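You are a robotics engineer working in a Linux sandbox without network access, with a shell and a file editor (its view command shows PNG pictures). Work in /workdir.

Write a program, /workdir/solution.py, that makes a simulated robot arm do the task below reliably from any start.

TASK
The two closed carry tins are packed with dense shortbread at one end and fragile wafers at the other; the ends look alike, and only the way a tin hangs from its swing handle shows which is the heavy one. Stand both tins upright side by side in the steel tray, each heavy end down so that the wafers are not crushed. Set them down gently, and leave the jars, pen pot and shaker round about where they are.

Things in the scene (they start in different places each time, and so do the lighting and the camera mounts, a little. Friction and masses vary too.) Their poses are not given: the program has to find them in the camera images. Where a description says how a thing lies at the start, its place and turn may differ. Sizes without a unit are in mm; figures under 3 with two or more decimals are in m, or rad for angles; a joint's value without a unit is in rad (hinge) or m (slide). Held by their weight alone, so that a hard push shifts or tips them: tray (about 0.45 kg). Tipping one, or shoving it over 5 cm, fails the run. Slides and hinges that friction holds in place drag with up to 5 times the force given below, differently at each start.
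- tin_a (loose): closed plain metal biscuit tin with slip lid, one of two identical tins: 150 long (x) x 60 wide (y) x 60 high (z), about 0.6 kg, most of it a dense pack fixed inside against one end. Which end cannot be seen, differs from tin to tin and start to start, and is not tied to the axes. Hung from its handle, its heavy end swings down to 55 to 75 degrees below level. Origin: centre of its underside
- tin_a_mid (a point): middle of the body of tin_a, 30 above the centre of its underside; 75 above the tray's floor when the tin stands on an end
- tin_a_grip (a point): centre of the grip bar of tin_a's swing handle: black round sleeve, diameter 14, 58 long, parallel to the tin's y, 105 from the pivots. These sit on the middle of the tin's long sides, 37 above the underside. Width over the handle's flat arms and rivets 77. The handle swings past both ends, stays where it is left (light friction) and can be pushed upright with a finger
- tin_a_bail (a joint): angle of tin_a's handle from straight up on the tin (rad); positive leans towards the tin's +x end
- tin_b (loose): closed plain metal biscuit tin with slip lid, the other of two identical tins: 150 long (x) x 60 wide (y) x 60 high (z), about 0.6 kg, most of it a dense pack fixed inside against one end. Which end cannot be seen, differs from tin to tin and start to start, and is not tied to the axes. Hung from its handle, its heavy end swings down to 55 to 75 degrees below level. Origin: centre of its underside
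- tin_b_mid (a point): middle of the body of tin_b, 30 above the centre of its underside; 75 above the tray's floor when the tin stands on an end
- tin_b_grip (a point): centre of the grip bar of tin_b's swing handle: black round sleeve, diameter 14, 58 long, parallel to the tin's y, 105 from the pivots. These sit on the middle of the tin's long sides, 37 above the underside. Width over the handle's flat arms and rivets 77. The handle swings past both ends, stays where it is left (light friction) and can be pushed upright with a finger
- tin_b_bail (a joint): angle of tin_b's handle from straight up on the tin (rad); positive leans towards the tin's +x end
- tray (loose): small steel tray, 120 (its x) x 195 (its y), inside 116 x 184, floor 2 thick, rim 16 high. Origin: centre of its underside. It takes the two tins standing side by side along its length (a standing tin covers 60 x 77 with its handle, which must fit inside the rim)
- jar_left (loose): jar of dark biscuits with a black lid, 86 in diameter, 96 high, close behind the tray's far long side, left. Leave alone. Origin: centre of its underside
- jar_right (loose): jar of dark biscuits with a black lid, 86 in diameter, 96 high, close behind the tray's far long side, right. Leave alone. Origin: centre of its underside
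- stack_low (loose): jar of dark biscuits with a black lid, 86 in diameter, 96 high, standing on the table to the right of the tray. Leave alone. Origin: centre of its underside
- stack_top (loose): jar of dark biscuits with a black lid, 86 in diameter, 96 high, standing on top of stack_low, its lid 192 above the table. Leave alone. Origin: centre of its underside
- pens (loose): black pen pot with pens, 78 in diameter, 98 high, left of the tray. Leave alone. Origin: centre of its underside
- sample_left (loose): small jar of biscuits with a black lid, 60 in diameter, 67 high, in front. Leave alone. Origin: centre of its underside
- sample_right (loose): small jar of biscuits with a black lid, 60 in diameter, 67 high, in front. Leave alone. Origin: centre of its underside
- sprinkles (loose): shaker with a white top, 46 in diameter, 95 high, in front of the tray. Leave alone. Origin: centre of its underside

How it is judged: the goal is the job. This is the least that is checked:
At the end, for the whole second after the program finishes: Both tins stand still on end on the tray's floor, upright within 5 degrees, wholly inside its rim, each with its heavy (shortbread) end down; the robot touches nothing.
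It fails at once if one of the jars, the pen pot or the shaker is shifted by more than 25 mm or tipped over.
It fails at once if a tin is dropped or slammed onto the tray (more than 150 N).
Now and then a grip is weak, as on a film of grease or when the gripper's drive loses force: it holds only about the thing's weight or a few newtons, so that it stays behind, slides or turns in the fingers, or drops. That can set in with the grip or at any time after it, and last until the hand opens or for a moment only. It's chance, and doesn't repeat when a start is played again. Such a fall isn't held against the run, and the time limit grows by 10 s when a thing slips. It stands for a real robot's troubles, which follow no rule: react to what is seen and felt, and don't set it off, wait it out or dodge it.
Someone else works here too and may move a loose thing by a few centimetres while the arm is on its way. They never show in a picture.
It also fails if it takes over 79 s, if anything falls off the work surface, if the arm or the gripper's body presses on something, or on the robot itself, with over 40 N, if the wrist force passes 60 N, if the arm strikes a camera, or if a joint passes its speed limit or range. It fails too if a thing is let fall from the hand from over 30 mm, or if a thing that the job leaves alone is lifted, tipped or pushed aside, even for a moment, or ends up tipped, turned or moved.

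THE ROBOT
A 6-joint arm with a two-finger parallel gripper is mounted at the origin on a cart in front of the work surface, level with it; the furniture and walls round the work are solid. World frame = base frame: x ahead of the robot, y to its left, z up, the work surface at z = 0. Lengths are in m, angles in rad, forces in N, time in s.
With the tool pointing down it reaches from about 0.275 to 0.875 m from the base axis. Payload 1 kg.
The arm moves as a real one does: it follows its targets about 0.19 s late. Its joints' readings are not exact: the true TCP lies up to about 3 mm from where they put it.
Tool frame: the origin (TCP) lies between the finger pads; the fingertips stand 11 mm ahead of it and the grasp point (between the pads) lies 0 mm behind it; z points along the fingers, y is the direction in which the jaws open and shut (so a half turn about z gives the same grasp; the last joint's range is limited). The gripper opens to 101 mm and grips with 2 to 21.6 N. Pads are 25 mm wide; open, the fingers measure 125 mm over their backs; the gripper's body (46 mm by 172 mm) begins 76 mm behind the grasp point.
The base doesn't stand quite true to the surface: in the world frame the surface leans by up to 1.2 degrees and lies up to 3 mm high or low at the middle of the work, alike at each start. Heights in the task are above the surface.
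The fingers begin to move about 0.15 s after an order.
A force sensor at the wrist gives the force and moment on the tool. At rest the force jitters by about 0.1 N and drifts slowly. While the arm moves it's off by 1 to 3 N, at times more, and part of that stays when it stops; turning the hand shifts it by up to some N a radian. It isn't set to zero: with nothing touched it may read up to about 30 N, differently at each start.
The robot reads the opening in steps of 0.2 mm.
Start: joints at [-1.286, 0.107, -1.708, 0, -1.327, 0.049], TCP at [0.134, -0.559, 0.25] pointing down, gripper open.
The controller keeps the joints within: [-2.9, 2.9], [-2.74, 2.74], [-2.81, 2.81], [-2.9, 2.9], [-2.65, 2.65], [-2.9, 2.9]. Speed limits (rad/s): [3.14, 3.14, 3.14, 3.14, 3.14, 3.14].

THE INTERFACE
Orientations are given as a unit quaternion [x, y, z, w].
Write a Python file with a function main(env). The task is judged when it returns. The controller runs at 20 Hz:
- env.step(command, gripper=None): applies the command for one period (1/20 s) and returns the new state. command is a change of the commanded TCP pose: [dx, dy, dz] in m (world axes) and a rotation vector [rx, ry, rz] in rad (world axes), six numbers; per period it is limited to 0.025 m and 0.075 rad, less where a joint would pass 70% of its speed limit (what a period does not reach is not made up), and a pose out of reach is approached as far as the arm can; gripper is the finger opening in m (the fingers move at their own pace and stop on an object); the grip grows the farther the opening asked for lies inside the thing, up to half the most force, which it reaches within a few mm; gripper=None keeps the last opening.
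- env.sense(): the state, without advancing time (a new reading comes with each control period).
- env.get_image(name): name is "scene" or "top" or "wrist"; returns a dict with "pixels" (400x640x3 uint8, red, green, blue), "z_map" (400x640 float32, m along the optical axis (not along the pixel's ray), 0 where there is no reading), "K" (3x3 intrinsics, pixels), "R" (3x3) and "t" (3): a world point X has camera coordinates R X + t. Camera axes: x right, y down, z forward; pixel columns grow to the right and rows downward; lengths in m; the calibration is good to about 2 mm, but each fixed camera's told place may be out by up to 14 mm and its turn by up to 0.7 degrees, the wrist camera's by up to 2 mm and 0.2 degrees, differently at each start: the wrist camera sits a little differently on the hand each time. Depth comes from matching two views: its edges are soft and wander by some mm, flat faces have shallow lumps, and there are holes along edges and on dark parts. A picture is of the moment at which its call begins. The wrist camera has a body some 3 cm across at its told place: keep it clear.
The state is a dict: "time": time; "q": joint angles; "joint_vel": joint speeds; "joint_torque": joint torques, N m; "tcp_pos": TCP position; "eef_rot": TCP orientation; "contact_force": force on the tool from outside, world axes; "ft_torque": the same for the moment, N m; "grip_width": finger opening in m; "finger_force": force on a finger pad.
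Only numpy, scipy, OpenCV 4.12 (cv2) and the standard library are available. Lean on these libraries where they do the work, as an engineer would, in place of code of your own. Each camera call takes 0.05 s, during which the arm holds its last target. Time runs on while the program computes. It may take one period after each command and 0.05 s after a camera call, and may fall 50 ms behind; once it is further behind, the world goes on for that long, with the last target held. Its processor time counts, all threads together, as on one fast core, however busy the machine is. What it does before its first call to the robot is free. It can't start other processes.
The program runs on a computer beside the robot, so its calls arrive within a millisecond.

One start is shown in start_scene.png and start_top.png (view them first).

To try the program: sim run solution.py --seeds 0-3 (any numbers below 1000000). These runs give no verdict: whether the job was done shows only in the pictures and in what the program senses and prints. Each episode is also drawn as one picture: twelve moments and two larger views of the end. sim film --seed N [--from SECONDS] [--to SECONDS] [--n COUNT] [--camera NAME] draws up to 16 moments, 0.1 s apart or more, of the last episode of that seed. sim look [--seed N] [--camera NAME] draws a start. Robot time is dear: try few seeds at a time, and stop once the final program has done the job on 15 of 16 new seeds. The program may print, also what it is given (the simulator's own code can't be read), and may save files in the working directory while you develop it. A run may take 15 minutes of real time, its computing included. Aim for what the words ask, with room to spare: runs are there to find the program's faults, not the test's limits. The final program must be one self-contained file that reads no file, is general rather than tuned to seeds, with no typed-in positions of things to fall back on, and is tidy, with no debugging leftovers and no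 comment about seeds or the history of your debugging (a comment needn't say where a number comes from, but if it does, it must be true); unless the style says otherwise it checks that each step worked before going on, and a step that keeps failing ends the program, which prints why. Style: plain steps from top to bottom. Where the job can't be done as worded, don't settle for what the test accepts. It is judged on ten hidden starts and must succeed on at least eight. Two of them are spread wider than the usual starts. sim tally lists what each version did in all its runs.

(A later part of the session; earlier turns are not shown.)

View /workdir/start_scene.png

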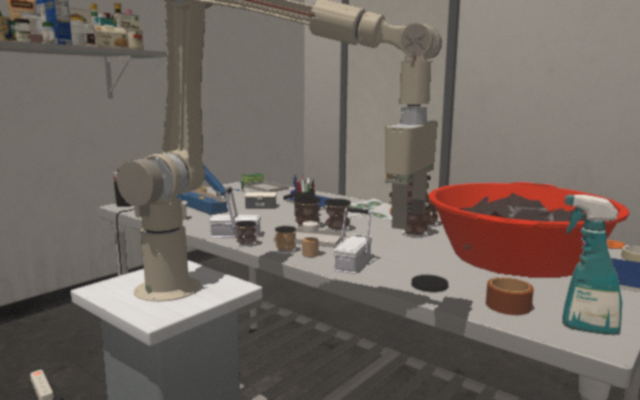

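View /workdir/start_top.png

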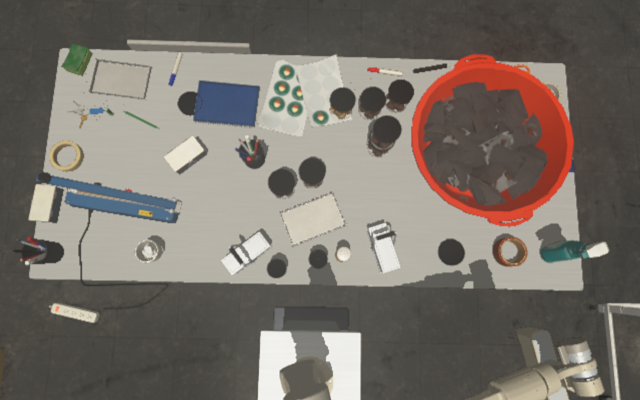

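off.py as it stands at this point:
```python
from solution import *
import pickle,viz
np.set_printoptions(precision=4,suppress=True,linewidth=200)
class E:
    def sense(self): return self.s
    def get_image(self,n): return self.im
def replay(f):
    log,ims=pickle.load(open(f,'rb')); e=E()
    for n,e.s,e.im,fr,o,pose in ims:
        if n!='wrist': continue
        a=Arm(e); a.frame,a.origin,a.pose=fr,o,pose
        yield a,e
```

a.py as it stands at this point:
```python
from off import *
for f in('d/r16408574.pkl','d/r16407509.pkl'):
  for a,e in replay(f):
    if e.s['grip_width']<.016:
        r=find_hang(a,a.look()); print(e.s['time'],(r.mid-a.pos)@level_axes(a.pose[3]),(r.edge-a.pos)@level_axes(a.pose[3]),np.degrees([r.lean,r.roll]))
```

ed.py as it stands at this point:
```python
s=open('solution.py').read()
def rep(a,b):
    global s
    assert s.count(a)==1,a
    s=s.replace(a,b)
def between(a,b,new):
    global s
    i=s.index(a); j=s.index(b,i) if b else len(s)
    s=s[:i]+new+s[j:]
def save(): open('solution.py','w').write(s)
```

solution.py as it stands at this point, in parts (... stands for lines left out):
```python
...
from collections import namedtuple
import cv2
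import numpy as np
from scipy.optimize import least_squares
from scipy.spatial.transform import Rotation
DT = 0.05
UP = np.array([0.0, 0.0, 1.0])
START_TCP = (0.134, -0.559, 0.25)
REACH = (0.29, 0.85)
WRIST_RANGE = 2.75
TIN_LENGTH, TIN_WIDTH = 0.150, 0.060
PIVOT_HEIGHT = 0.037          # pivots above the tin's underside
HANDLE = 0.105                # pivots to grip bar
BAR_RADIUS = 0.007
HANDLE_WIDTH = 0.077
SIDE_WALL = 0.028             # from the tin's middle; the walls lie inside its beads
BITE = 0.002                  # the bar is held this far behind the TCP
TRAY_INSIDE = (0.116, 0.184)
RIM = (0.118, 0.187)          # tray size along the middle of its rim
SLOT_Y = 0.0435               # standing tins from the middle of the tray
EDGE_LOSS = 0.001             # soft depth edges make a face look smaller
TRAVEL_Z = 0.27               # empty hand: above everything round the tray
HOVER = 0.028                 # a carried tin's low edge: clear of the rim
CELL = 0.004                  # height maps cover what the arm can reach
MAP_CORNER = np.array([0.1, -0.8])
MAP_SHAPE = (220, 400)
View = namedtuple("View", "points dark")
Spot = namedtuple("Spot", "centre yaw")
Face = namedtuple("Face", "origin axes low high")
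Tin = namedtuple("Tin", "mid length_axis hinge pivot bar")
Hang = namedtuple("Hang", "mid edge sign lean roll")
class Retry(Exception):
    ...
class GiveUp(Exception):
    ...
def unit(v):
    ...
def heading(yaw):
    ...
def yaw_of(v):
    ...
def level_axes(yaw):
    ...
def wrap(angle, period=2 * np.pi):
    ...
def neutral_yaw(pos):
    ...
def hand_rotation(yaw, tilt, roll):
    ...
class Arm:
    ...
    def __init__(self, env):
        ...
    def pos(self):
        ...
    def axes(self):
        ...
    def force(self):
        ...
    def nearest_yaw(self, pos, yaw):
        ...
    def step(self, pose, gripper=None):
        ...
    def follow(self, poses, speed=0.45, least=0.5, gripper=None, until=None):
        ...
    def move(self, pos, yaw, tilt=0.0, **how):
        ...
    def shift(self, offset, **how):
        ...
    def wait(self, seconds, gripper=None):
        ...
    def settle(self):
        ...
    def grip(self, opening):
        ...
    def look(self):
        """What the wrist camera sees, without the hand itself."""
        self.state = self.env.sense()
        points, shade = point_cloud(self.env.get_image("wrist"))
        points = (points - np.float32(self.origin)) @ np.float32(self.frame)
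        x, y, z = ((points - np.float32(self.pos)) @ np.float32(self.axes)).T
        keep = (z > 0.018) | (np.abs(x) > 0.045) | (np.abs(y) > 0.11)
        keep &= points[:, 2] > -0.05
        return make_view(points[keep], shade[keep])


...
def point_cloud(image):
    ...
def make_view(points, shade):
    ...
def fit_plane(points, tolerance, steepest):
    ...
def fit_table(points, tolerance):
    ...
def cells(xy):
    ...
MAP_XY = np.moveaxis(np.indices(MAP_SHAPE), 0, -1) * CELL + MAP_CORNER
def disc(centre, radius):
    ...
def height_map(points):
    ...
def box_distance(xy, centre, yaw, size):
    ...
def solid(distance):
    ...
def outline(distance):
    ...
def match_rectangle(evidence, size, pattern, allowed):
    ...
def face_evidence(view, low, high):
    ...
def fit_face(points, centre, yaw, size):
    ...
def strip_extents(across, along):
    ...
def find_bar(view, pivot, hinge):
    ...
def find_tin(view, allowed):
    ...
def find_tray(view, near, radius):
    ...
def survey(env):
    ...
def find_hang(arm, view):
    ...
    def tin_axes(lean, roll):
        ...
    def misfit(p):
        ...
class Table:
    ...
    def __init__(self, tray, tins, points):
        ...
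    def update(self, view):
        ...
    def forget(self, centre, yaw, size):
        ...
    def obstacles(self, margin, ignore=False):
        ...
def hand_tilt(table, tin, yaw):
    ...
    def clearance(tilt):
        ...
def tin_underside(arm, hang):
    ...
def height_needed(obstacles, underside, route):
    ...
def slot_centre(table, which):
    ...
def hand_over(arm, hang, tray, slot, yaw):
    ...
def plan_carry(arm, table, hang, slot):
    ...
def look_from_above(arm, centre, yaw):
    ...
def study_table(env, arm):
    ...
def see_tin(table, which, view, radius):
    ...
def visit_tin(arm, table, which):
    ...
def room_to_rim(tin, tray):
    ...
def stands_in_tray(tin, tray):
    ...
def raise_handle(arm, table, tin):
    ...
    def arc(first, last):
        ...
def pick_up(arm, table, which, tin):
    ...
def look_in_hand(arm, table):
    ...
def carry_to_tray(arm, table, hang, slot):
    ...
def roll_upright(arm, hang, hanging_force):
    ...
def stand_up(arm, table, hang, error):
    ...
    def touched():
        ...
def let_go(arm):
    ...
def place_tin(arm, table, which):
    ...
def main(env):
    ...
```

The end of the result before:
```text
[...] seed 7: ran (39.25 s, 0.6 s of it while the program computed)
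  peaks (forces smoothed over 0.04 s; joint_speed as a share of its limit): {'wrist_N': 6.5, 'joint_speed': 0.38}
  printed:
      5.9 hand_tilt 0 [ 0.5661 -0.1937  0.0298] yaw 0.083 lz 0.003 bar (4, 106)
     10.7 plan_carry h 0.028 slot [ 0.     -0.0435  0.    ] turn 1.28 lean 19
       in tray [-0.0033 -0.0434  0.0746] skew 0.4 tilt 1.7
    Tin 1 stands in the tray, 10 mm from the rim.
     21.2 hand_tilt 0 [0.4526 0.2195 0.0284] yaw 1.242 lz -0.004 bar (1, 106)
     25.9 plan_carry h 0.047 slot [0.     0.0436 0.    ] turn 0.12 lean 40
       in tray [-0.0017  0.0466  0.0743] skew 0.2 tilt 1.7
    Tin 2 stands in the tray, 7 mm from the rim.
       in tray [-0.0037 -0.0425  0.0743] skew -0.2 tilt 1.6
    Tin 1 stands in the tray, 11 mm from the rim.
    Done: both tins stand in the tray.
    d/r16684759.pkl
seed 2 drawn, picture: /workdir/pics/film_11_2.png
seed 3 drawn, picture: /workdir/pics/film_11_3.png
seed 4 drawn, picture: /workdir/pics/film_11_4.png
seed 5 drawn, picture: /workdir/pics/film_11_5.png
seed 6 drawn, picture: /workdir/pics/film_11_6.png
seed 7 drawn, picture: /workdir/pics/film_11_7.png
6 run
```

```bash
cd /workdir; cat > a.py <<'E'
from off import *
I=[]
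for a,e in replay('d/r16644673.pkl'):
    t=e.s['time']
    if t>26:
      if e.s['grip_width']<.016:
        r=find_hang(a,a.look()); print(t,a.pos,(r.mid-a.pos)@level_axes(a.pose[3]),r.edge,np.degrees([r.lean,r.roll]),e.s['contact_force'].round(1))
      I.append(cv2.putText(e.im['pixels'][...,::-1].copy(),str(t),(5,30),0,1,(0,255,255),2))
I=I[:3]+I[4:5]+I[7:9]+I[-4:-1]
for a,e in replay('d/r16670084.pkl'):
    t=e.s['time']
    if 22<t<25:
        v=a.look(); print(t,find_tin(v,disc(a.pos,.1)))
        g=cv2.cvtColor(e.im['pixels'],cv2.COLOR_RGB2GRAY); print(np.percentile(g,[1,5,25,50,75]))
        I.append(e.im['pixels'][...,::-1]); h=viz.hcol(e.im)
I.append(h)
cv2.imwrite('d/m.png',np.vstack([np.hstack(I[i:i+3]) for i in range(0,12,3)]))
log,_=pickle.load(open('d/r16644673.pkl','rb'))
for s,c in log[::2]:
    if 29<s['time']<34: print(s['time'],s['tcp_pos'],c[:3]*1e3,s['contact_force'].round(1))
E
python3 a.py
```

View /workdir/d/m.png

```text
26.2667 [ 0.4704 -0.2848  0.2137] [-0.0023 -0.0064 -0.1072] [ 0.4874 -0.2778  0.0295] [39.2638  1.345 ] [ -0.6  -2.9 -18.1]
28.5167 [ 0.4644 -0.0306  0.2149] [-0.0023 -0.0061 -0.1072] [ 0.483  -0.0323  0.0307] [39.2839  1.4128] [  0.  -3. -18.]
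29.4667 [ 0.468  -0.016   0.2139] [-0.0022 -0.0065 -0.1072] [ 0.486  -0.018   0.0297] [39.1978  1.2149] [ -0.3  -3.2 -17.8]
31.5167 [ 0.4699 -0.0159  0.1854] [-0.0021 -0.0065 -0.1072] [ 0.4878 -0.0177  0.0011] [39.066   1.3308] [ -0.4  -3.1 -15.1]
33.7667 [ 0.5235 -0.0336  0.1856] [-0.002  -0.0229 -0.1046] [ 0.5142 -0.027   0.0011] [30.2857  0.9639] [-0.7 -2.8 -6.6]
35.6667 [ 0.5619 -0.0468  0.1818] [-0.0005  0.0109 -0.0704] [ 0.5683 -0.0477  0.0307] [18.6046  0.4305] [ -2.   -2.8 -12. ]
37.1167 [ 0.5866 -0.0549  0.1778] [ 0.0022  0.0007 -0.0912] [ 0.5724 -0.0546  0.0071] [11.5829 -1.4072] [ -2.   -2.6 -11.3]
38.3167 [ 0.602  -0.0599  0.1753] [ 0.0017 -0.0066 -0.0962] [ 0.5748 -0.0541  0.0011] [ 6.701  -1.0381] [ -2.5  -2.6 -12. ]
47.175 [0.4611 0.0012 0.2138] [-0.0008  0.0033 -0.1132] [ 0.4869 -0.0096  0.0237] [39.5156  1.0607] [ -0.3  -2.8 -18.5]
50.525 [ 0.4478 -0.0225  0.3896] [-0.0009  0.0035 -0.1132] [ 0.4751 -0.0289  0.1994] [39.4858  1.2937] [ -0.2  -2.5 -18.1]
51.925 [ 0.4474 -0.0231  0.3896] [-0.001   0.0035 -0.1132] [ 0.4749 -0.0295  0.1995] [39.5142  1.2798] [ -0.3  -2.4 -18. ]
53.375 [ 0.4474 -0.0231  0.3896] [-0.001   0.0034 -0.1132] [ 0.4749 -0.0295  0.1995] [39.5977  1.2961] [ -0.3  -2.5 -17.9]
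23.1333 Tin(mid=array([ 0.381 , -0.2625,  0.0305]), length_axis=array([0.6411, 0.7674, 0.006 ]), hinge=array([-0.7674,  0.641 ,  0.0112]), pivot=array([ 0.3811, -0.2625,  0.0375]), bar=array([ 0.4105, -0.2289,  0.1334]))
[ 15.  38.  51.  83. 155.]
24.0833 None
[ 12.  36.  48. 108. 149.]
29.0667 [ 0.4685 -0.0277  0.2145] [0.3629 1.3691 0.0194] [  0.1  -3.7 -18.2]
29.1667 [ 0.4697 -0.0247  0.215 ] [0.228  0.8602 0.0122] [ -0.5  -2.6 -17.7]
29.2667 [ 0.4711 -0.0222  0.2156] [0.048  0.181  0.0026] [  0.1  -3.4 -17.5]
29.3667 [ 0.4714 -0.0206  0.2158] [0. 0. 0.] [  0.   -3.1 -17.6]
29.4667 [ 0.4714 -0.02    0.2156] [0. 0. 0.] [ -0.3  -3.2 -17.8]
29.6167 [ 0.4716 -0.0199  0.2158] [0. 0. 0.] [ -0.2  -3.1 -18. ]
29.7167 [ 0.4717 -0.0199  0.2158] [ 0.004   0.0026 -0.1581] [ -0.7  -2.7 -17.9]
29.8167 [ 0.4716 -0.0199  0.2158] [ 0.0194  0.0124 -0.7688] [ -0.6  -2.8 -17.6]
29.9167 [ 0.4719 -0.0198  0.2155] [ 0.0328  0.021  -1.2963] [ -0.9  -3.3 -18.4]
30.0167 [ 0.4728 -0.0197  0.2147] [ 0.0425  0.0272 -1.6833] [ -0.9  -3.4 -17.5]
30.1167 [ 0.4729 -0.0197  0.2121] [ 0.0477  0.0305 -1.8878] [ -0.3  -3.3 -17.6]
30.2167 [ 0.4721 -0.0196  0.2081] [ 0.0477  0.0305 -1.8878] [ -1.   -2.2 -18.1]
30.3167 [ 0.4717 -0.0195  0.204 ] [ 0.0425  0.0272 -1.6833] [  0.1  -3.2 -18.5]
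30.4167 [ 0.4721 -0.0195  0.2005] [ 0.0328  0.021  -1.2963] [ -0.   -2.9 -18.3]
30.5167 [ 0.4722 -0.0195  0.1975] [ 0.0194  0.0124 -0.7688] [ -0.3  -2.8 -17.6]
30.6167 [ 0.472  -0.0194  0.1948] [ 0.004   0.0026 -0.1581] [ -0.9  -2.8 -18.3]
30.7167 [ 0.472  -0.0194  0.1933] [-0.0078  0.0091 -0.4999] [ -1.   -3.2 -17.9]
30.8167 [ 0.4724 -0.0194  0.1926] [-0.0078  0.0091 -0.4999] [ -0.3  -3.2 -17.5]
30.9167 [ 0.4725 -0.0194  0.1917] [-0.0078  0.0091 -0.4999] [ -0.2  -3.2 -17.9]
31.0167 [ 0.4722 -0.0194  0.1905] [-0.0078  0.0091 -0.4999] [ -0.3  -3.3 -17.8]
31.1167 [ 0.4721 -0.0193  0.1893] [-0.0078  0.0091 -0.4999] [ -0.1  -3.2 -17.9]
31.2167 [ 0.4722 -0.0193  0.1884] [-0.0078  0.0091 -0.4999] [ -0.4  -3.  -18. ]
31.3167 [ 0.4722 -0.0193  0.1875] [-0.0078  0.0091 -0.4999] [ -0.2  -3.6 -17.7]
31.4167 [ 0.4725 -0.0193  0.1871] [-0.0078  0.0091 -0.4999] [ -0.6  -3.3 -16.5]
31.5167 [ 0.4729 -0.0194  0.187 ] [-0.0078  0.0091 -0.4999] [ -0.4  -3.1 -15.1]
31.6667 [ 0.4735 -0.0194  0.187 ] [ 0.2339 -0.0795  0.1292] [ -0.9  -3.  -12. ]
31.7667 [ 0.4738 -0.0194  0.1869] [ 0.5419 -0.1844  0.3117] [ -1.3  -2.9 -10.7]
31.8667 [ 0.4741 -0.0195  0.1869] [ 0.8397 -0.2859  0.489 ] [-1.6 -2.7 -8.8]
31.9667 [ 0.4748 -0.0196  0.1869] [ 1.1206 -0.3813  0.6358] [-2.4 -2.6 -8.1]
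32.0667 [ 0.4761 -0.0201  0.187 ] [ 1.3769 -0.4673  0.6946] [-2.  -2.8 -8.3]
32.1667 [ 0.4779 -0.0208  0.187 ] [ 1.5995 -0.5393  0.5339] [-1.7 -2.1 -8.9]
32.2667 [ 0.48   -0.0217  0.1871] [ 1.7856 -0.6     0.4406] [-1.2 -2.8 -9.7]
32.3667 [ 0.4827 -0.0227  0.1872] [ 1.9265 -0.6446  0.2642] [ -1.   -2.2 -11.1]
32.4667 [ 0.4859 -0.0239  0.1874] [ 2.0177 -0.6724  0.0729] [ -1.6  -2.5 -12.7]
32.5667 [ 0.4894 -0.0251  0.1875] [ 2.0559 -0.6824 -0.1382] [ -1.3  -2.6 -14. ]
32.6667 [ 0.4933 -0.0266  0.1876] [ 2.0397 -0.6739 -0.3693] [ -1.6  -2.6 -14.8]
32.7667 [ 0.4982 -0.0283  0.1875] [ 1.9709 -0.6483 -0.5798] [ -0.4  -3.  -15.8]
32.8667 [ 0.5025 -0.0296  0.1874] [ 1.8542 -0.6078 -0.7048] [ -1.2  -2.9 -16.4]
32.9667 [ 0.5061 -0.0308  0.1873] [ 1.6953 -0.5547 -0.7204] [ -1.6  -2.3 -15.2]
33.0667 [ 0.5105 -0.0321  0.1872] [ 1.5012 -0.4916 -0.6072] [ -1.9  -3.3 -14.1]
33.1667 [ 0.5149 -0.0333  0.1871] [ 1.2763 -0.4175 -0.5535] [ -1.1  -3.1 -12.3]
33.2667 [ 0.5184 -0.0344  0.187 ] [ 1.0315 -0.3393 -0.3065] [ -1.2  -3.  -10.1]
33.3667 [ 0.5217 -0.0354  0.1867] [ 0.7697 -0.2548 -0.1027] [-0.8 -2.8 -9.1]
33.4667 [ 0.524  -0.0362  0.1864] [ 0.4988 -0.1687  0.2072] [-0.6 -3.  -7.2]
33.5667 [ 0.5256 -0.0368  0.1862] [ 0.2206 -0.0795  0.4617] [-1.2 -3.  -6.9]
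33.6667 [ 0.5264 -0.037   0.1861] [0. 0. 0.] [-1.  -2.8 -6.1]
33.7667 [ 0.5265 -0.0371  0.1861] [0. 0. 0.] [-0.7 -2.8 -6.6]
33.9167 [ 0.5264 -0.0371  0.186 ] [ 0.2768 -0.1004  0.6279] [-1.  -3.2 -6.4]
```

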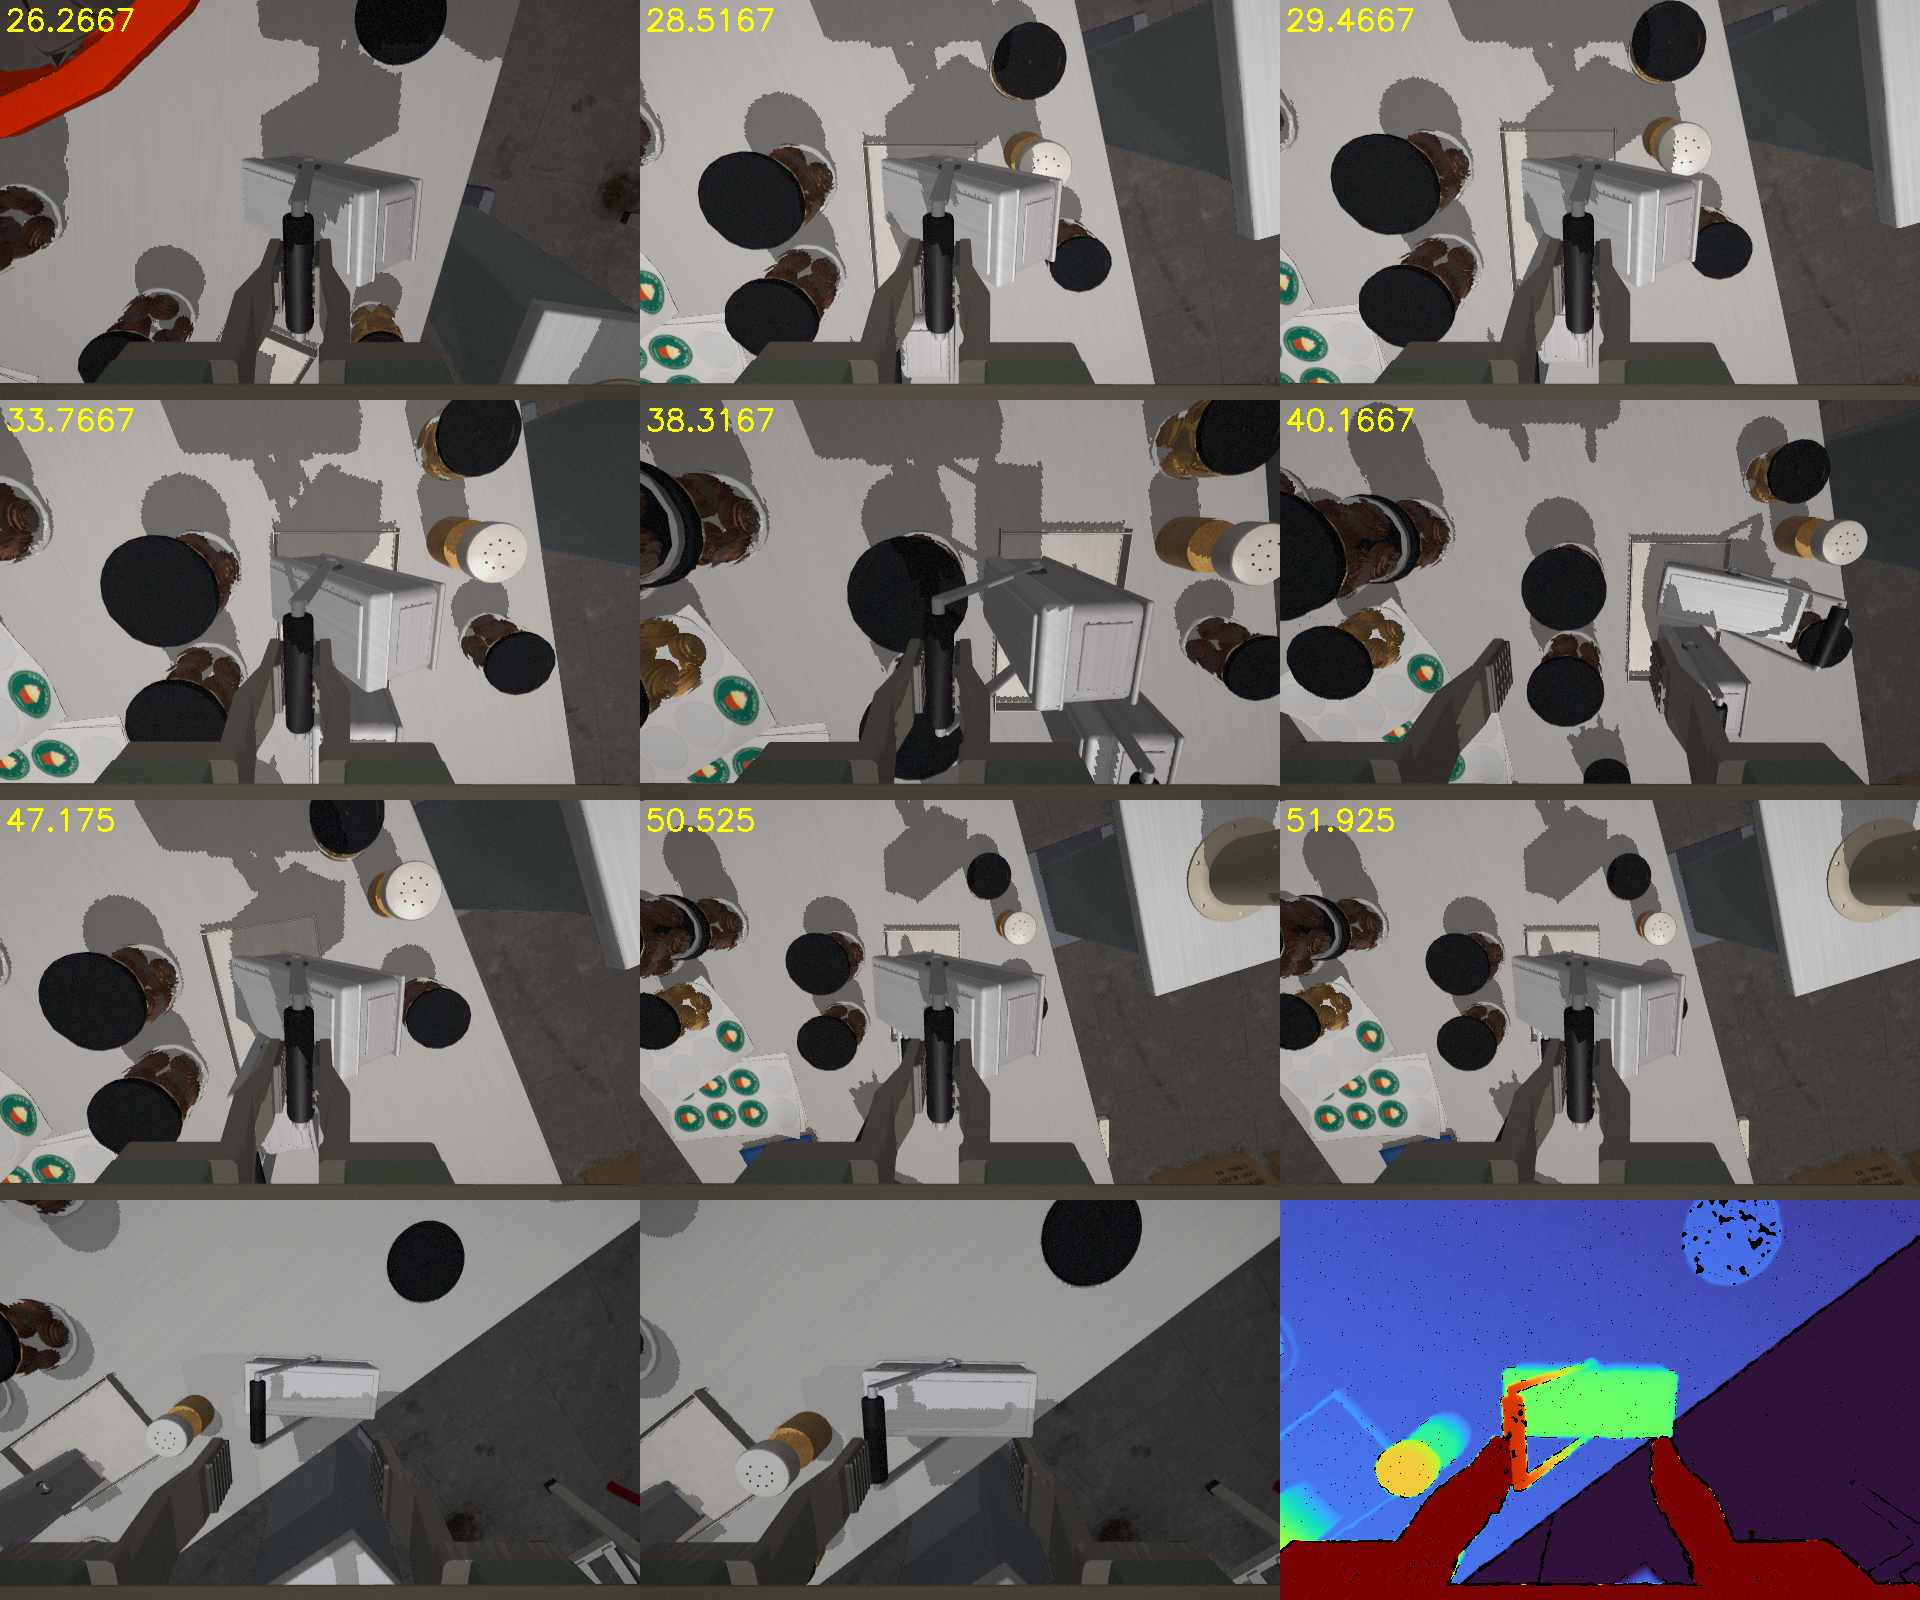

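```bash
cd /workdir; cat > a.py <<'E'
from off import *
import glob
X=[];Y=[]
for f in ['16644673','16625248','16636255','16642365','16670084','16684759']:
    f='d/r%s.pkl'%f; print(f); T=[]
    for a,e in replay(f):
      if e.s['grip_width']<.016:
        r=find_hang(a,a.look())
        if r.edge[2]<.01:
            A=level_axes(a.pose[3]); T.append(e.s['time'])
            print('  %.1f hand %.1f edge %.1f mid %.1f lean %.1f'%(e.s['time'],1e3*(a.pos@A)[1],1e3*(r.edge@A)[1],1e3*((r.mid-a.pos)@A)[1],r.sign*np.degrees(r.lean)))
    log,_=pickle.load(open(f,'rb'))
    t=np.array([s['time'] for s,c in log]); cmd=np.array(START_TCP)+np.cumsum([c[:3] for s,c in log],0)
    pos=np.array([s['tcp_pos'] for s,c in log]); F=np.array([s['contact_force'] for s,c in log])
    if '44673' in f or '84759' in f:
      t0=[x for x in T if x>25][0]; i=np.searchsorted(t,t0)
      for k in range(i-10,i+42,2): print('     ',t[k].round(2),((cmd[k]-pos[i])*1e3).round(1),((pos[k]-pos[i])*1e3).round(1),(F[k]-F[i-16:i-8].mean(0)).round(1),(log[k][0]['ft_torque']-log[i-9][0]['ft_torque']).round(2))
E
python3 a.py
```

```text
d/r16644673.pkl
  15.3 hand 466.2 edge 453.4 mid -3.0 lean 14.8
  16.6 hand 485.0 edge 446.4 mid -10.5 lean 1.4
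  31.5 hand 450.9 edge 468.4 mid -6.5 lean 39.1
  33.8 hand 507.4 edge 496.4 mid -22.9 lean 30.3
  37.1 hand 574.0 edge 560.3 mid 0.7 lean 11.6
  38.3 hand 590.1 edge 562.5 mid -6.6 lean 6.7
      31.02 [-1.1  0.2  2.1] [-0.7  0.   3.5] [ 0.2 -0.2  0. ] [-0.    0.   -0.01]
      31.12 [-1.1  0.2  1.1] [-0.8  0.1  2.3] [ 0.4  0.  -0. ] [ 0.01 -0.   -0.  ]
      31.22 [-1.1  0.2  0.1] [-0.7  0.1  1.4] [ 0.   0.1 -0.1] [ 0.01 -0.02 -0.01]
      31.32 [-1.1  0.2 -0.9] [-0.7  0.1  0.5] [ 0.3 -0.5  0.1] [ 0.   -0.02 -0.01]
      31.42 [-1.2  0.2 -1.9] [-0.4  0.   0.1] [-0.2 -0.2  1.3] [ 0.    0.01 -0.01]
      31.52 [-1.2  0.3 -2.9] [0. 0. 0.] [0.  0.1 2.8] [ 0.01  0.1  -0.  ]
      31.67 [-0.9  0.1 -2.9] [ 0.6 -0.  -0.1] [-0.5  0.1  5.8] [ 0.04  0.23 -0.01]
      31.77 [ 0.1 -0.2 -2.3] [ 0.9 -0.1 -0.1] [-0.9  0.2  7.1] [ 0.04  0.29 -0.01]
      31.87 [ 1.6 -0.7 -1.4] [ 1.2 -0.1 -0.1] [-1.2  0.5  9.1] [ 0.03  0.33 -0.  ]
      31.97 [ 3.7 -1.4 -0.2] [ 1.9 -0.2 -0.1] [-1.9  0.6  9.8] [ 0.05  0.4  -0.01]
      32.07 [ 6.3 -2.3  1.1] [ 3.2 -0.7 -0.1] [-1.5  0.3  9.5] [ 0.03  0.39 -0.01]
      32.17 [ 9.4 -3.3  2.3] [ 4.9 -1.5 -0. ] [-1.3  1.   9. ] [ 0.07  0.37 -0.01]
      32.27 [12.9 -4.5  3.2] [ 7.  -2.3  0. ] [-0.7  0.3  8.1] [ 0.08  0.35 -0.01]
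      32.37 [16.7 -5.8  3.8] [ 9.8 -3.4  0.2] [-0.5  0.9  6.7] [0.11 0.31 0.  ]
      32.47 [20.7 -7.1  4.1] [12.9 -4.5  0.4] [-1.2  0.6  5.1] [ 0.11  0.26 -0.03]
      32.57 [24.8 -8.5  3.8] [16.5 -5.8  0.5] [-0.8  0.6  3.8] [0.13 0.25 0.  ]
      32.67 [28.9 -9.8  3.2] [20.4 -7.2  0.5] [-1.1  0.5  3. ] [ 0.08  0.23 -0.  ]
      32.77 [ 32.9 -11.1   2.1] [25.3 -8.9  0.5] [0.1 0.2 2. ] [-0.   -0.    0.02]
      32.87 [ 36.6 -12.4   0.8] [ 29.6 -10.3   0.4] [-0.7  0.2  1.4] [ 0.01 -0.03  0.  ]
      32.97 [ 40.1 -13.5  -0.7] [ 33.2 -11.4   0.3] [-1.1  0.8  2.7] [0.08 0.19 0.01]
      33.07 [ 43.2 -14.5  -2. ] [ 37.6 -12.7   0.2] [-1.4 -0.2  3.7] [ 0.06  0.23 -0.  ]
      33.17 [ 45.9 -15.4  -3.1] [ 42.  -13.9   0. ] [-0.7  0.1  5.5] [ 0.06  0.22 -0.01]
      33.27 [ 48.1 -16.1  -3.9] [ 45.5 -15.   -0. ] [-0.7  0.2  7.8] [0.07 0.28 0.02]
      33.37 [ 49.7 -16.7  -4.1] [ 48.7 -16.   -0.4] [-0.4  0.3  8.8] [0.04 0.22 0.  ]
      33.47 [ 50.9 -17.1  -3.8] [ 51.1 -16.8  -0.7] [-0.2  0.2 10.6] [0.04 0.2  0.  ]
      33.57 [ 51.5 -17.3  -3. ] [ 52.7 -17.4  -0.9] [-0.8  0.1 10.9] [ 0.02  0.18 -0.01]
d/r16625248.pkl
  16.2 hand -494.6 edge -501.1 mid 5.8 lean -30.5
  18.2 hand -536.5 edge -503.5 mid 7.7 lean -3.6
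  19.0 hand -542.5 edge -505.8 mid 8.3 lean -1.2
  33.1 hand -555.6 edge -560.7 mid -5.6 lean 22.2
  34.7 hand -524.8 edge -553.3 mid 0.2 lean 1.0
d/r16636255.pkl
  16.9 hand 563.7 edge 573.6 mid -7.0 lean 33.8
  18.9 hand 610.3 edge 578.2 mid -11.0 lean 6.6
  19.9 hand 619.8 edge 576.3 mid -15.6 lean 1.6
  36.1 hand 570.4 edge 572.7 mid -6.1 lean 27.7
  37.9 hand 606.7 edge 573.1 mid -8.5 lean 3.7
  38.7 hand 613.9 edge 577.4 mid -8.8 lean 1.8
d/r16642365.pkl
  22.7 hand -566.6 edge -580.3 mid 5.2 lean -35.3
  24.8 hand -615.8 edge -585.1 mid 11.1 lean -7.7
  25.9 hand -625.7 edge -581.4 mid 16.6 lean -1.8
  45.5 hand 566.6 edge 579.6 mid -5.7 lean 35.1
  47.6 hand 615.6 edge 583.9 mid -11.0 lean 7.0
  48.6 hand 624.3 edge 582.1 mid -14.3 lean 1.6
d/r16670084.pkl
  16.0 hand 474.2 edge 461.8 mid -2.8 lean 14.9
  17.3 hand 492.5 edge 447.5 mid -16.8 lean 1.3
d/r16684759.pkl
  15.5 hand -541.5 edge -530.2 mid 6.7 lean -18.5
  17.0 hand -565.1 edge -526.1 mid 11.0 lean -1.6
  31.6 hand -510.3 edge -529.8 mid 5.9 lean -40.1
  33.9 hand -567.5 edge -532.1 mid 15.1 lean -7.2
  34.9 hand -574.4 edge -528.7 mid 18.6 lean -2.2
      31.14 [-0.8 -0.   2.4] [-0.2 -0.1  4. ] [0.2 0.2 0.4] [ 0.   -0.03  0.01]
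      31.24 [-0.9  0.   1.4] [-0.4 -0.1  2.8] [-0.4  0.  -0.1] [-0.02 -0.    0.01]
      31.34 [-0.9  0.   0.4] [-0.5 -0.1  1.7] [-0.1  0.2  0. ] [-0.02  0.01  0.01]
      31.44 [-0.9  0.1 -0.6] [-0.5 -0.1  0.7] [0.  0.1 0.3] [-0.01 -0.    0.01]
      31.54 [-0.9  0.1 -1.6] [-0.5 -0.1  0.1] [-0.2  0.2  0.9] [0.01 0.03 0.  ]
      31.64 [-0.9  0.1 -2.6] [0. 0. 0.] [-0.5  0.3  2.6] [0.   0.09 0.02]
      31.79 [-0.6  0.  -2.6] [ 0.5  0.1 -0. ] [-0.6  0.1  4.8] [-0.    0.21  0.02]
      31.89 [ 0.3 -0.2 -2.3] [ 0.8  0.1 -0.1] [-1.1  0.1  5.6] [-0.01  0.27  0.  ]
      31.99 [ 1.9 -0.5 -1.6] [ 1.1  0.1 -0.1] [-1.6  0.1  7.7] [-0.    0.33 -0.01]
      32.09 [ 4.  -1.  -0.6] [ 1.9  0.1 -0.1] [-1.6  0.4  9. ] [-0.    0.4  -0.01]
      32.19 [ 6.6 -1.6  0.6] [ 3.4 -0.3 -0. ] [-1.8  0.6  9. ] [ 0.01  0.4  -0.01]
      32.29 [ 9.8 -2.3  1.7] [ 5.3 -0.8  0.1] [-1.4  0.7  8.4] [ 0.03  0.39 -0.  ]
      32.39 [13.3 -3.   2.7] [ 7.7 -1.5  0.1] [-0.6  0.   8.1] [ 0.05  0.37 -0.01]
      32.49 [17.1 -3.9  3.4] [10.4 -2.3  0.2] [-1.   1.3  7.1] [ 0.09  0.33 -0.  ]
      32.59 [21.2 -4.8  3.6] [13.8 -3.1  0.4] [-1.5  0.2  4.8] [0.07 0.3  0.  ]
      32.69 [25.5 -5.7  3.5] [17.4 -4.   0.5] [-1.4  0.3  4.5] [ 0.08  0.28 -0.01]
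      32.79 [29.7 -6.6  3.1] [21.4 -5.   0.7] [-1.1 -0.3  4.3] [0.1 0.3 0. ]
      32.89 [33.9 -7.4  2.3] [26.3 -6.   1.2] [-1.   0.9  3.6] [0.05 0.18 0.01]
      32.99 [37.9 -8.3  1.3] [31.2 -7.1  1.2] [0.  0.7 3.9] [ 0.04  0.07 -0.  ]
      33.09 [41.6 -9.1  0.2] [35.  -7.8  0.9] [-1.   0.5  4.9] [0.05 0.16 0.02]
      33.19 [44.9 -9.8 -0.8] [39.5 -8.8  0.4] [-0.1 -0.2  3.5] [-0.02  0.03  0.01]
      33.29 [ 47.8 -10.4  -2. ] [43.1 -9.5 -0.3] [ 0.  -0.   4.1] [-0.03  0.04 -0.01]
      33.39 [ 50.3 -10.9  -3. ] [ 46.6 -10.2  -1.1] [ 1.  -0.5  3.8] [-0.04 -0.05 -0.  ]
      33.49 [ 52.2 -11.3  -3.9] [ 49.6 -10.9  -2. ] [ 0.5 -0.4  5. ] [-0.07 -0.09 -0.02]
      33.59 [ 53.7 -11.6  -4.4] [ 51.9 -11.4  -2.8] [ 0.6 -0.4  5.1] [-0.07 -0.14 -0.02]
      33.69 [ 54.5 -11.8  -4.7] [ 53.8 -11.7  -3.6] [ 0.7 -0.5  5.3] [-0.1 -0.2 -0. ]
```

```bash
cd /workdir; python3 - <<'E'
from ed import *
rep("keep = (z > 0.018) | (np.abs(x) > 0.045) | (np.abs(y) > 0.11)","keep = (z > 0.018) | (np.abs(x) > np.where(z > -0.02, 0.017, 0.045)) | (np.abs(y) > 0.11)")
save()
E
cat > a.py <<'E'
from off import *
I=[]
for f in ['16407509','16644673','16625248','16636255','16642365','16670084','16684759']:
    f='d/r%s.pkl'%f; print(f); tr=None
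    for a,e in replay(f):
      v=a.look(); t=e.s['time']
      if '42365' in f: print('   t',t,a.pose[:4])
      if tr is None: tr=find_tray(v,a.pos,.09)
      if .017<e.s['grip_width']<.021:
        x,y,z=((v.points[v.dark]-a.pos)@a.axes).T
        m=(abs(x)<.05)&(abs(y)<.009)&(abs(z)<.02)
        print('  bar %.1f'%t,m.sum(),np.percentile(x[m],[1,99]),np.median(z[m&(x>0)]),np.median(z[m&(x<0)]),np.median(y[m]))
      if e.s['grip_width']<.016 and np.linalg.norm((a.pos-tr.centre)[:2])<.09 and a.pos[2]>.2:
        r=find_tray(v,tr.centre,.08); q=r or tr
        L=(v.points-q.centre)@level_axes(q.yaw); L=L[(L[:,2]>.005)&(L[:,2]<.018)]
        print('  tray %.1f'%t,None if r is None else ((r.centre-tr.centre)@level_axes(tr.yaw),round(r.yaw-tr.yaw,3)),'short',((abs(abs(L[:,1])-.0935)<.006)&(abs(L[:,0])<.054)).sum(),'long',((abs(abs(L[:,0])-.059)<.005)&(abs(L[:,1])<.09)).sum(),'inward',(tr.centre-a.pos)@heading(a.pose[3])>0, 'yaw',a.pose[3].round(1))
        if t>25 and (tr.centre-a.pos)@heading(a.pose[3])>0: I.append(viz.pair(e.im,lo=-.01,hi=.05)[:300])
cv2.imwrite('d/m.png',np.vstack(I[:4]))
E
python3 a.py
```

View /workdir/d/m.png

```text
d/r16407509.pkl
  bar 8.1 912 [-0.0325  0.0266] -0.00873877496691717 -0.009382081858407856 0.0010648262676056547
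  tray 12.8 (array([ 0.0047, -0.0009, -0.0009]), np.float64(0.003)) short 516 long 1005 inward True yaw -1.2
  tray 13.7 (array([ 0.0045, -0.001 , -0.0009]), np.float64(0.002)) short 513 long 870 inward True yaw -1.2
  bar 24.9 1023 [-0.0298  0.027 ] -0.009404736722319909 -0.009502922487336241 -0.0037496621429164924
  tray 29.6 (array([-0.0006, -0.0042, -0.0005]), np.float64(0.004)) short 136 long 606 inward True yaw 1.9
  tray 30.5 (array([-0.0005, -0.0043, -0.0006]), np.float64(0.006)) short 334 long 557 inward True yaw 1.9
d/r16644673.pkl
  bar 8.4 961 [-0.0298  0.0261] -0.00824974941755307 -0.008575660503677307 -0.00257886387507049
  tray 12.5 (array([ 0.0031,  0.0026, -0.002 ]), np.float64(-0.001)) short 617 long 1018 inward True yaw -1.9
  tray 13.4 (array([ 0.0032,  0.0027, -0.0019]), np.float64(-0.001)) short 516 long 875 inward True yaw -1.9
  bar 23.6 918 [-0.0298  0.0271] -0.008201779136637692 -0.008481159500141233 -0.0025070119760216454
  tray 28.5 (array([ 0.0028,  0.003 , -0.0013]), np.float64(0.001)) short 290 long 542 inward False yaw -1.9
  tray 29.5 (array([ 0.0029,  0.0029, -0.0017]), np.float64(0.001)) short 294 long 667 inward False yaw -1.9
  bar 44.9 824 [-0.0288  0.0279] -0.0031477946143492067 -0.00343021402335391 0.0019003821733884975
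  tray 47.2 (array([ 0.0028,  0.0026, -0.0018]), np.float64(-0.004)) short 213 long 686 inward False yaw -2.1
  tray 50.5 None short 72 long 79 inward False yaw -1.9
  tray 51.9 None short 26 long 76 inward False yaw -1.9
  tray 53.4 None short 17 long 79 inward False yaw -1.9
d/r16625248.pkl
  bar 7.9 891 [-0.0295  0.027 ] -0.00867391897600913 -0.009078832725489918 -0.003070133643224798
  tray 13.5 (array([ 0.0006, -0.0018, -0.0004]), np.float64(0.006)) short 613 long 996 inward True yaw 1.6
  tray 14.4 (array([ 0.0006, -0.0019, -0.0004]), np.float64(0.006)) short 567 long 964 inward True yaw 1.6
  bar 25.8 1029 [-0.0301  0.0271] -0.008524608944897065 -0.009160117594801016 0.0019889699080387164
  tray 30.2 (array([ 0.0003, -0.0026, -0.0006]), np.float64(0.005)) short 270 long 494 inward False yaw 1.6
  tray 31.1 (array([ 0.0003, -0.0022, -0.0007]), np.float64(0.002)) short 234 long 596 inward False yaw 1.6
d/r16636255.pkl
  bar 9.1 978 [-0.0292  0.0275] -0.008626967566141331 -0.008742533115968471 -0.0026017911788531623
  tray 14.0 (array([0.0031, 0.0003, 0.0022]), np.float64(-0.004)) short 540 long 1051 inward True yaw -1.9
  tray 14.9 (array([ 0.0029, -0.    ,  0.0023]), np.float64(0.002)) short 512 long 937 inward True yaw -1.9
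  bar 28.0 1005 [-0.0295  0.0269] -0.008845810856645734 -0.009179780435220723 -0.0030318258062666035
  tray 33.2 (array([0.0023, 0.0005, 0.0029]), np.float64(-0.004)) short 306 long 545 inward False yaw -1.9
  tray 34.1 (array([0.0023, 0.0001, 0.0027]), np.float64(-0.002)) short 231 long 583 inward False yaw -1.9
d/r16642365.pkl
   t 3.5083 [ 0.624   0.036   0.27   -0.2094]
   t 3.5583 [ 0.624   0.036   0.27   -0.2094]
   t 5.875 [0.4828 0.3198 0.27   1.4312]
   t 8.125 [ 0.4998  0.2972  0.27   -0.1396]
   t 10.275 [ 0.4726  0.293   0.1858 -1.6544]
   t 13.375 [ 0.4726  0.3011  0.1389 -1.6533]
  bar 13.4 1063 [-0.0298  0.0346] -0.008877372554841789 -0.009191108546562224 -0.002126242168638031
   t 15.975 [ 0.4726  0.3011  0.2146 -1.6533]
   t 19.825 [0.5902 0.1025 0.2146 1.4036]
  tray 19.8 (array([0.0007, 0.0002, 0.0016]), np.float64(0.003)) short 535 long 548 inward False yaw 1.4
   t 20.775 [0.5884 0.0885 0.2146 1.4043]
  tray 20.8 (array([0.0006, 0.0001, 0.0017]), np.float64(0.006)) short 456 long 615 inward False yaw 1.4
   t 22.725 [0.5878 0.0887 0.1835 1.4074]
   t 24.825 [0.6373 0.0805 0.1827 1.4074]
   t 25.875 [0.6476 0.0788 0.1782 1.4074]
   t 27.675 [0.6525 0.0983 0.27   1.4074]
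   t 30.9 [ 0.5506 -0.217   0.27   -1.0123]
   t 33.15 [ 0.523  -0.2106  0.27   -2.5831]
   t 35.35 [ 0.5418 -0.2126  0.1872 -1.1022]
   t 38.25 [ 0.5368 -0.2062  0.1404 -1.0961]
  bar 38.2 1176 [-0.0285  0.0356] -0.008353869705384908 -0.009026780543107299 -0.002204185028653223
   t 40.8 [ 0.5368 -0.2062  0.2146 -1.0961]
   t 42.65 [ 0.571  -0.0158  0.2146 -1.7324]
  tray 42.6 (array([ 0.0005, -0.0003,  0.002 ]), np.float64(-0.001)) short 282 long 566 inward False yaw -1.7
   t 43.6 [ 0.5734 -0.0003  0.2146 -1.7412]
  tray 43.6 (array([ 0.0006, -0.0003,  0.0018]), np.float64(-0.0)) short 225 long 601 inward False yaw -1.7
   t 45.55 [ 0.5734 -0.0008  0.1837 -1.7399]
   t 47.65 [ 0.6226 -0.0092  0.1827 -1.7399]
   t 48.65 [ 0.6319 -0.0108  0.179  -1.7399]
   t 50.45 [ 0.6302 -0.0304  0.27   -1.7399]
   t 51.4667 [ 0.6288  0.0608  0.27   -1.735 ]
   t 53.7167 [ 0.6518  0.0772  0.27   -0.1642]
d/r16670084.pkl
  bar 9.0 904 [-0.0299  0.0276] -0.009153307737427962 -0.009151068471277862 -0.0021178783904582995
  tray 13.2 (array([ 0.003 ,  0.001 , -0.0021]), np.float64(-0.003)) short 530 long 1009 inward True yaw -1.7
  tray 14.1 (array([ 0.0031,  0.001 , -0.002 ]), np.float64(-0.002)) short 495 long 935 inward True yaw -1.7
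d/r16684759.pkl
  bar 8.1 1147 [-0.0295  0.0343] -0.008523855714597408 -0.009262480929046668 -0.002954079378899736
  tray 12.6 (array([ 0.0002, -0.0025, -0.0017]), np.float64(0.002)) short 550 long 965 inward True yaw 1.4
  tray 13.5 (array([ 0.0004, -0.0024, -0.0017]), np.float64(0.003)) short 555 long 934 inward True yaw 1.4
  bar 23.3 1141 [-0.0305  0.0336] -0.007878217571473377 -0.00886382174108806 -0.00047297163676004897
  tray 28.0 (array([ 0.0014, -0.0021, -0.0016]), np.float64(0.002)) short 260 long 501 inward False yaw 1.4
  tray 29.7 (array([ 0.001 , -0.0019, -0.0018]), np.float64(0.0)) short 283 long 638 inward False yaw 1.4
```

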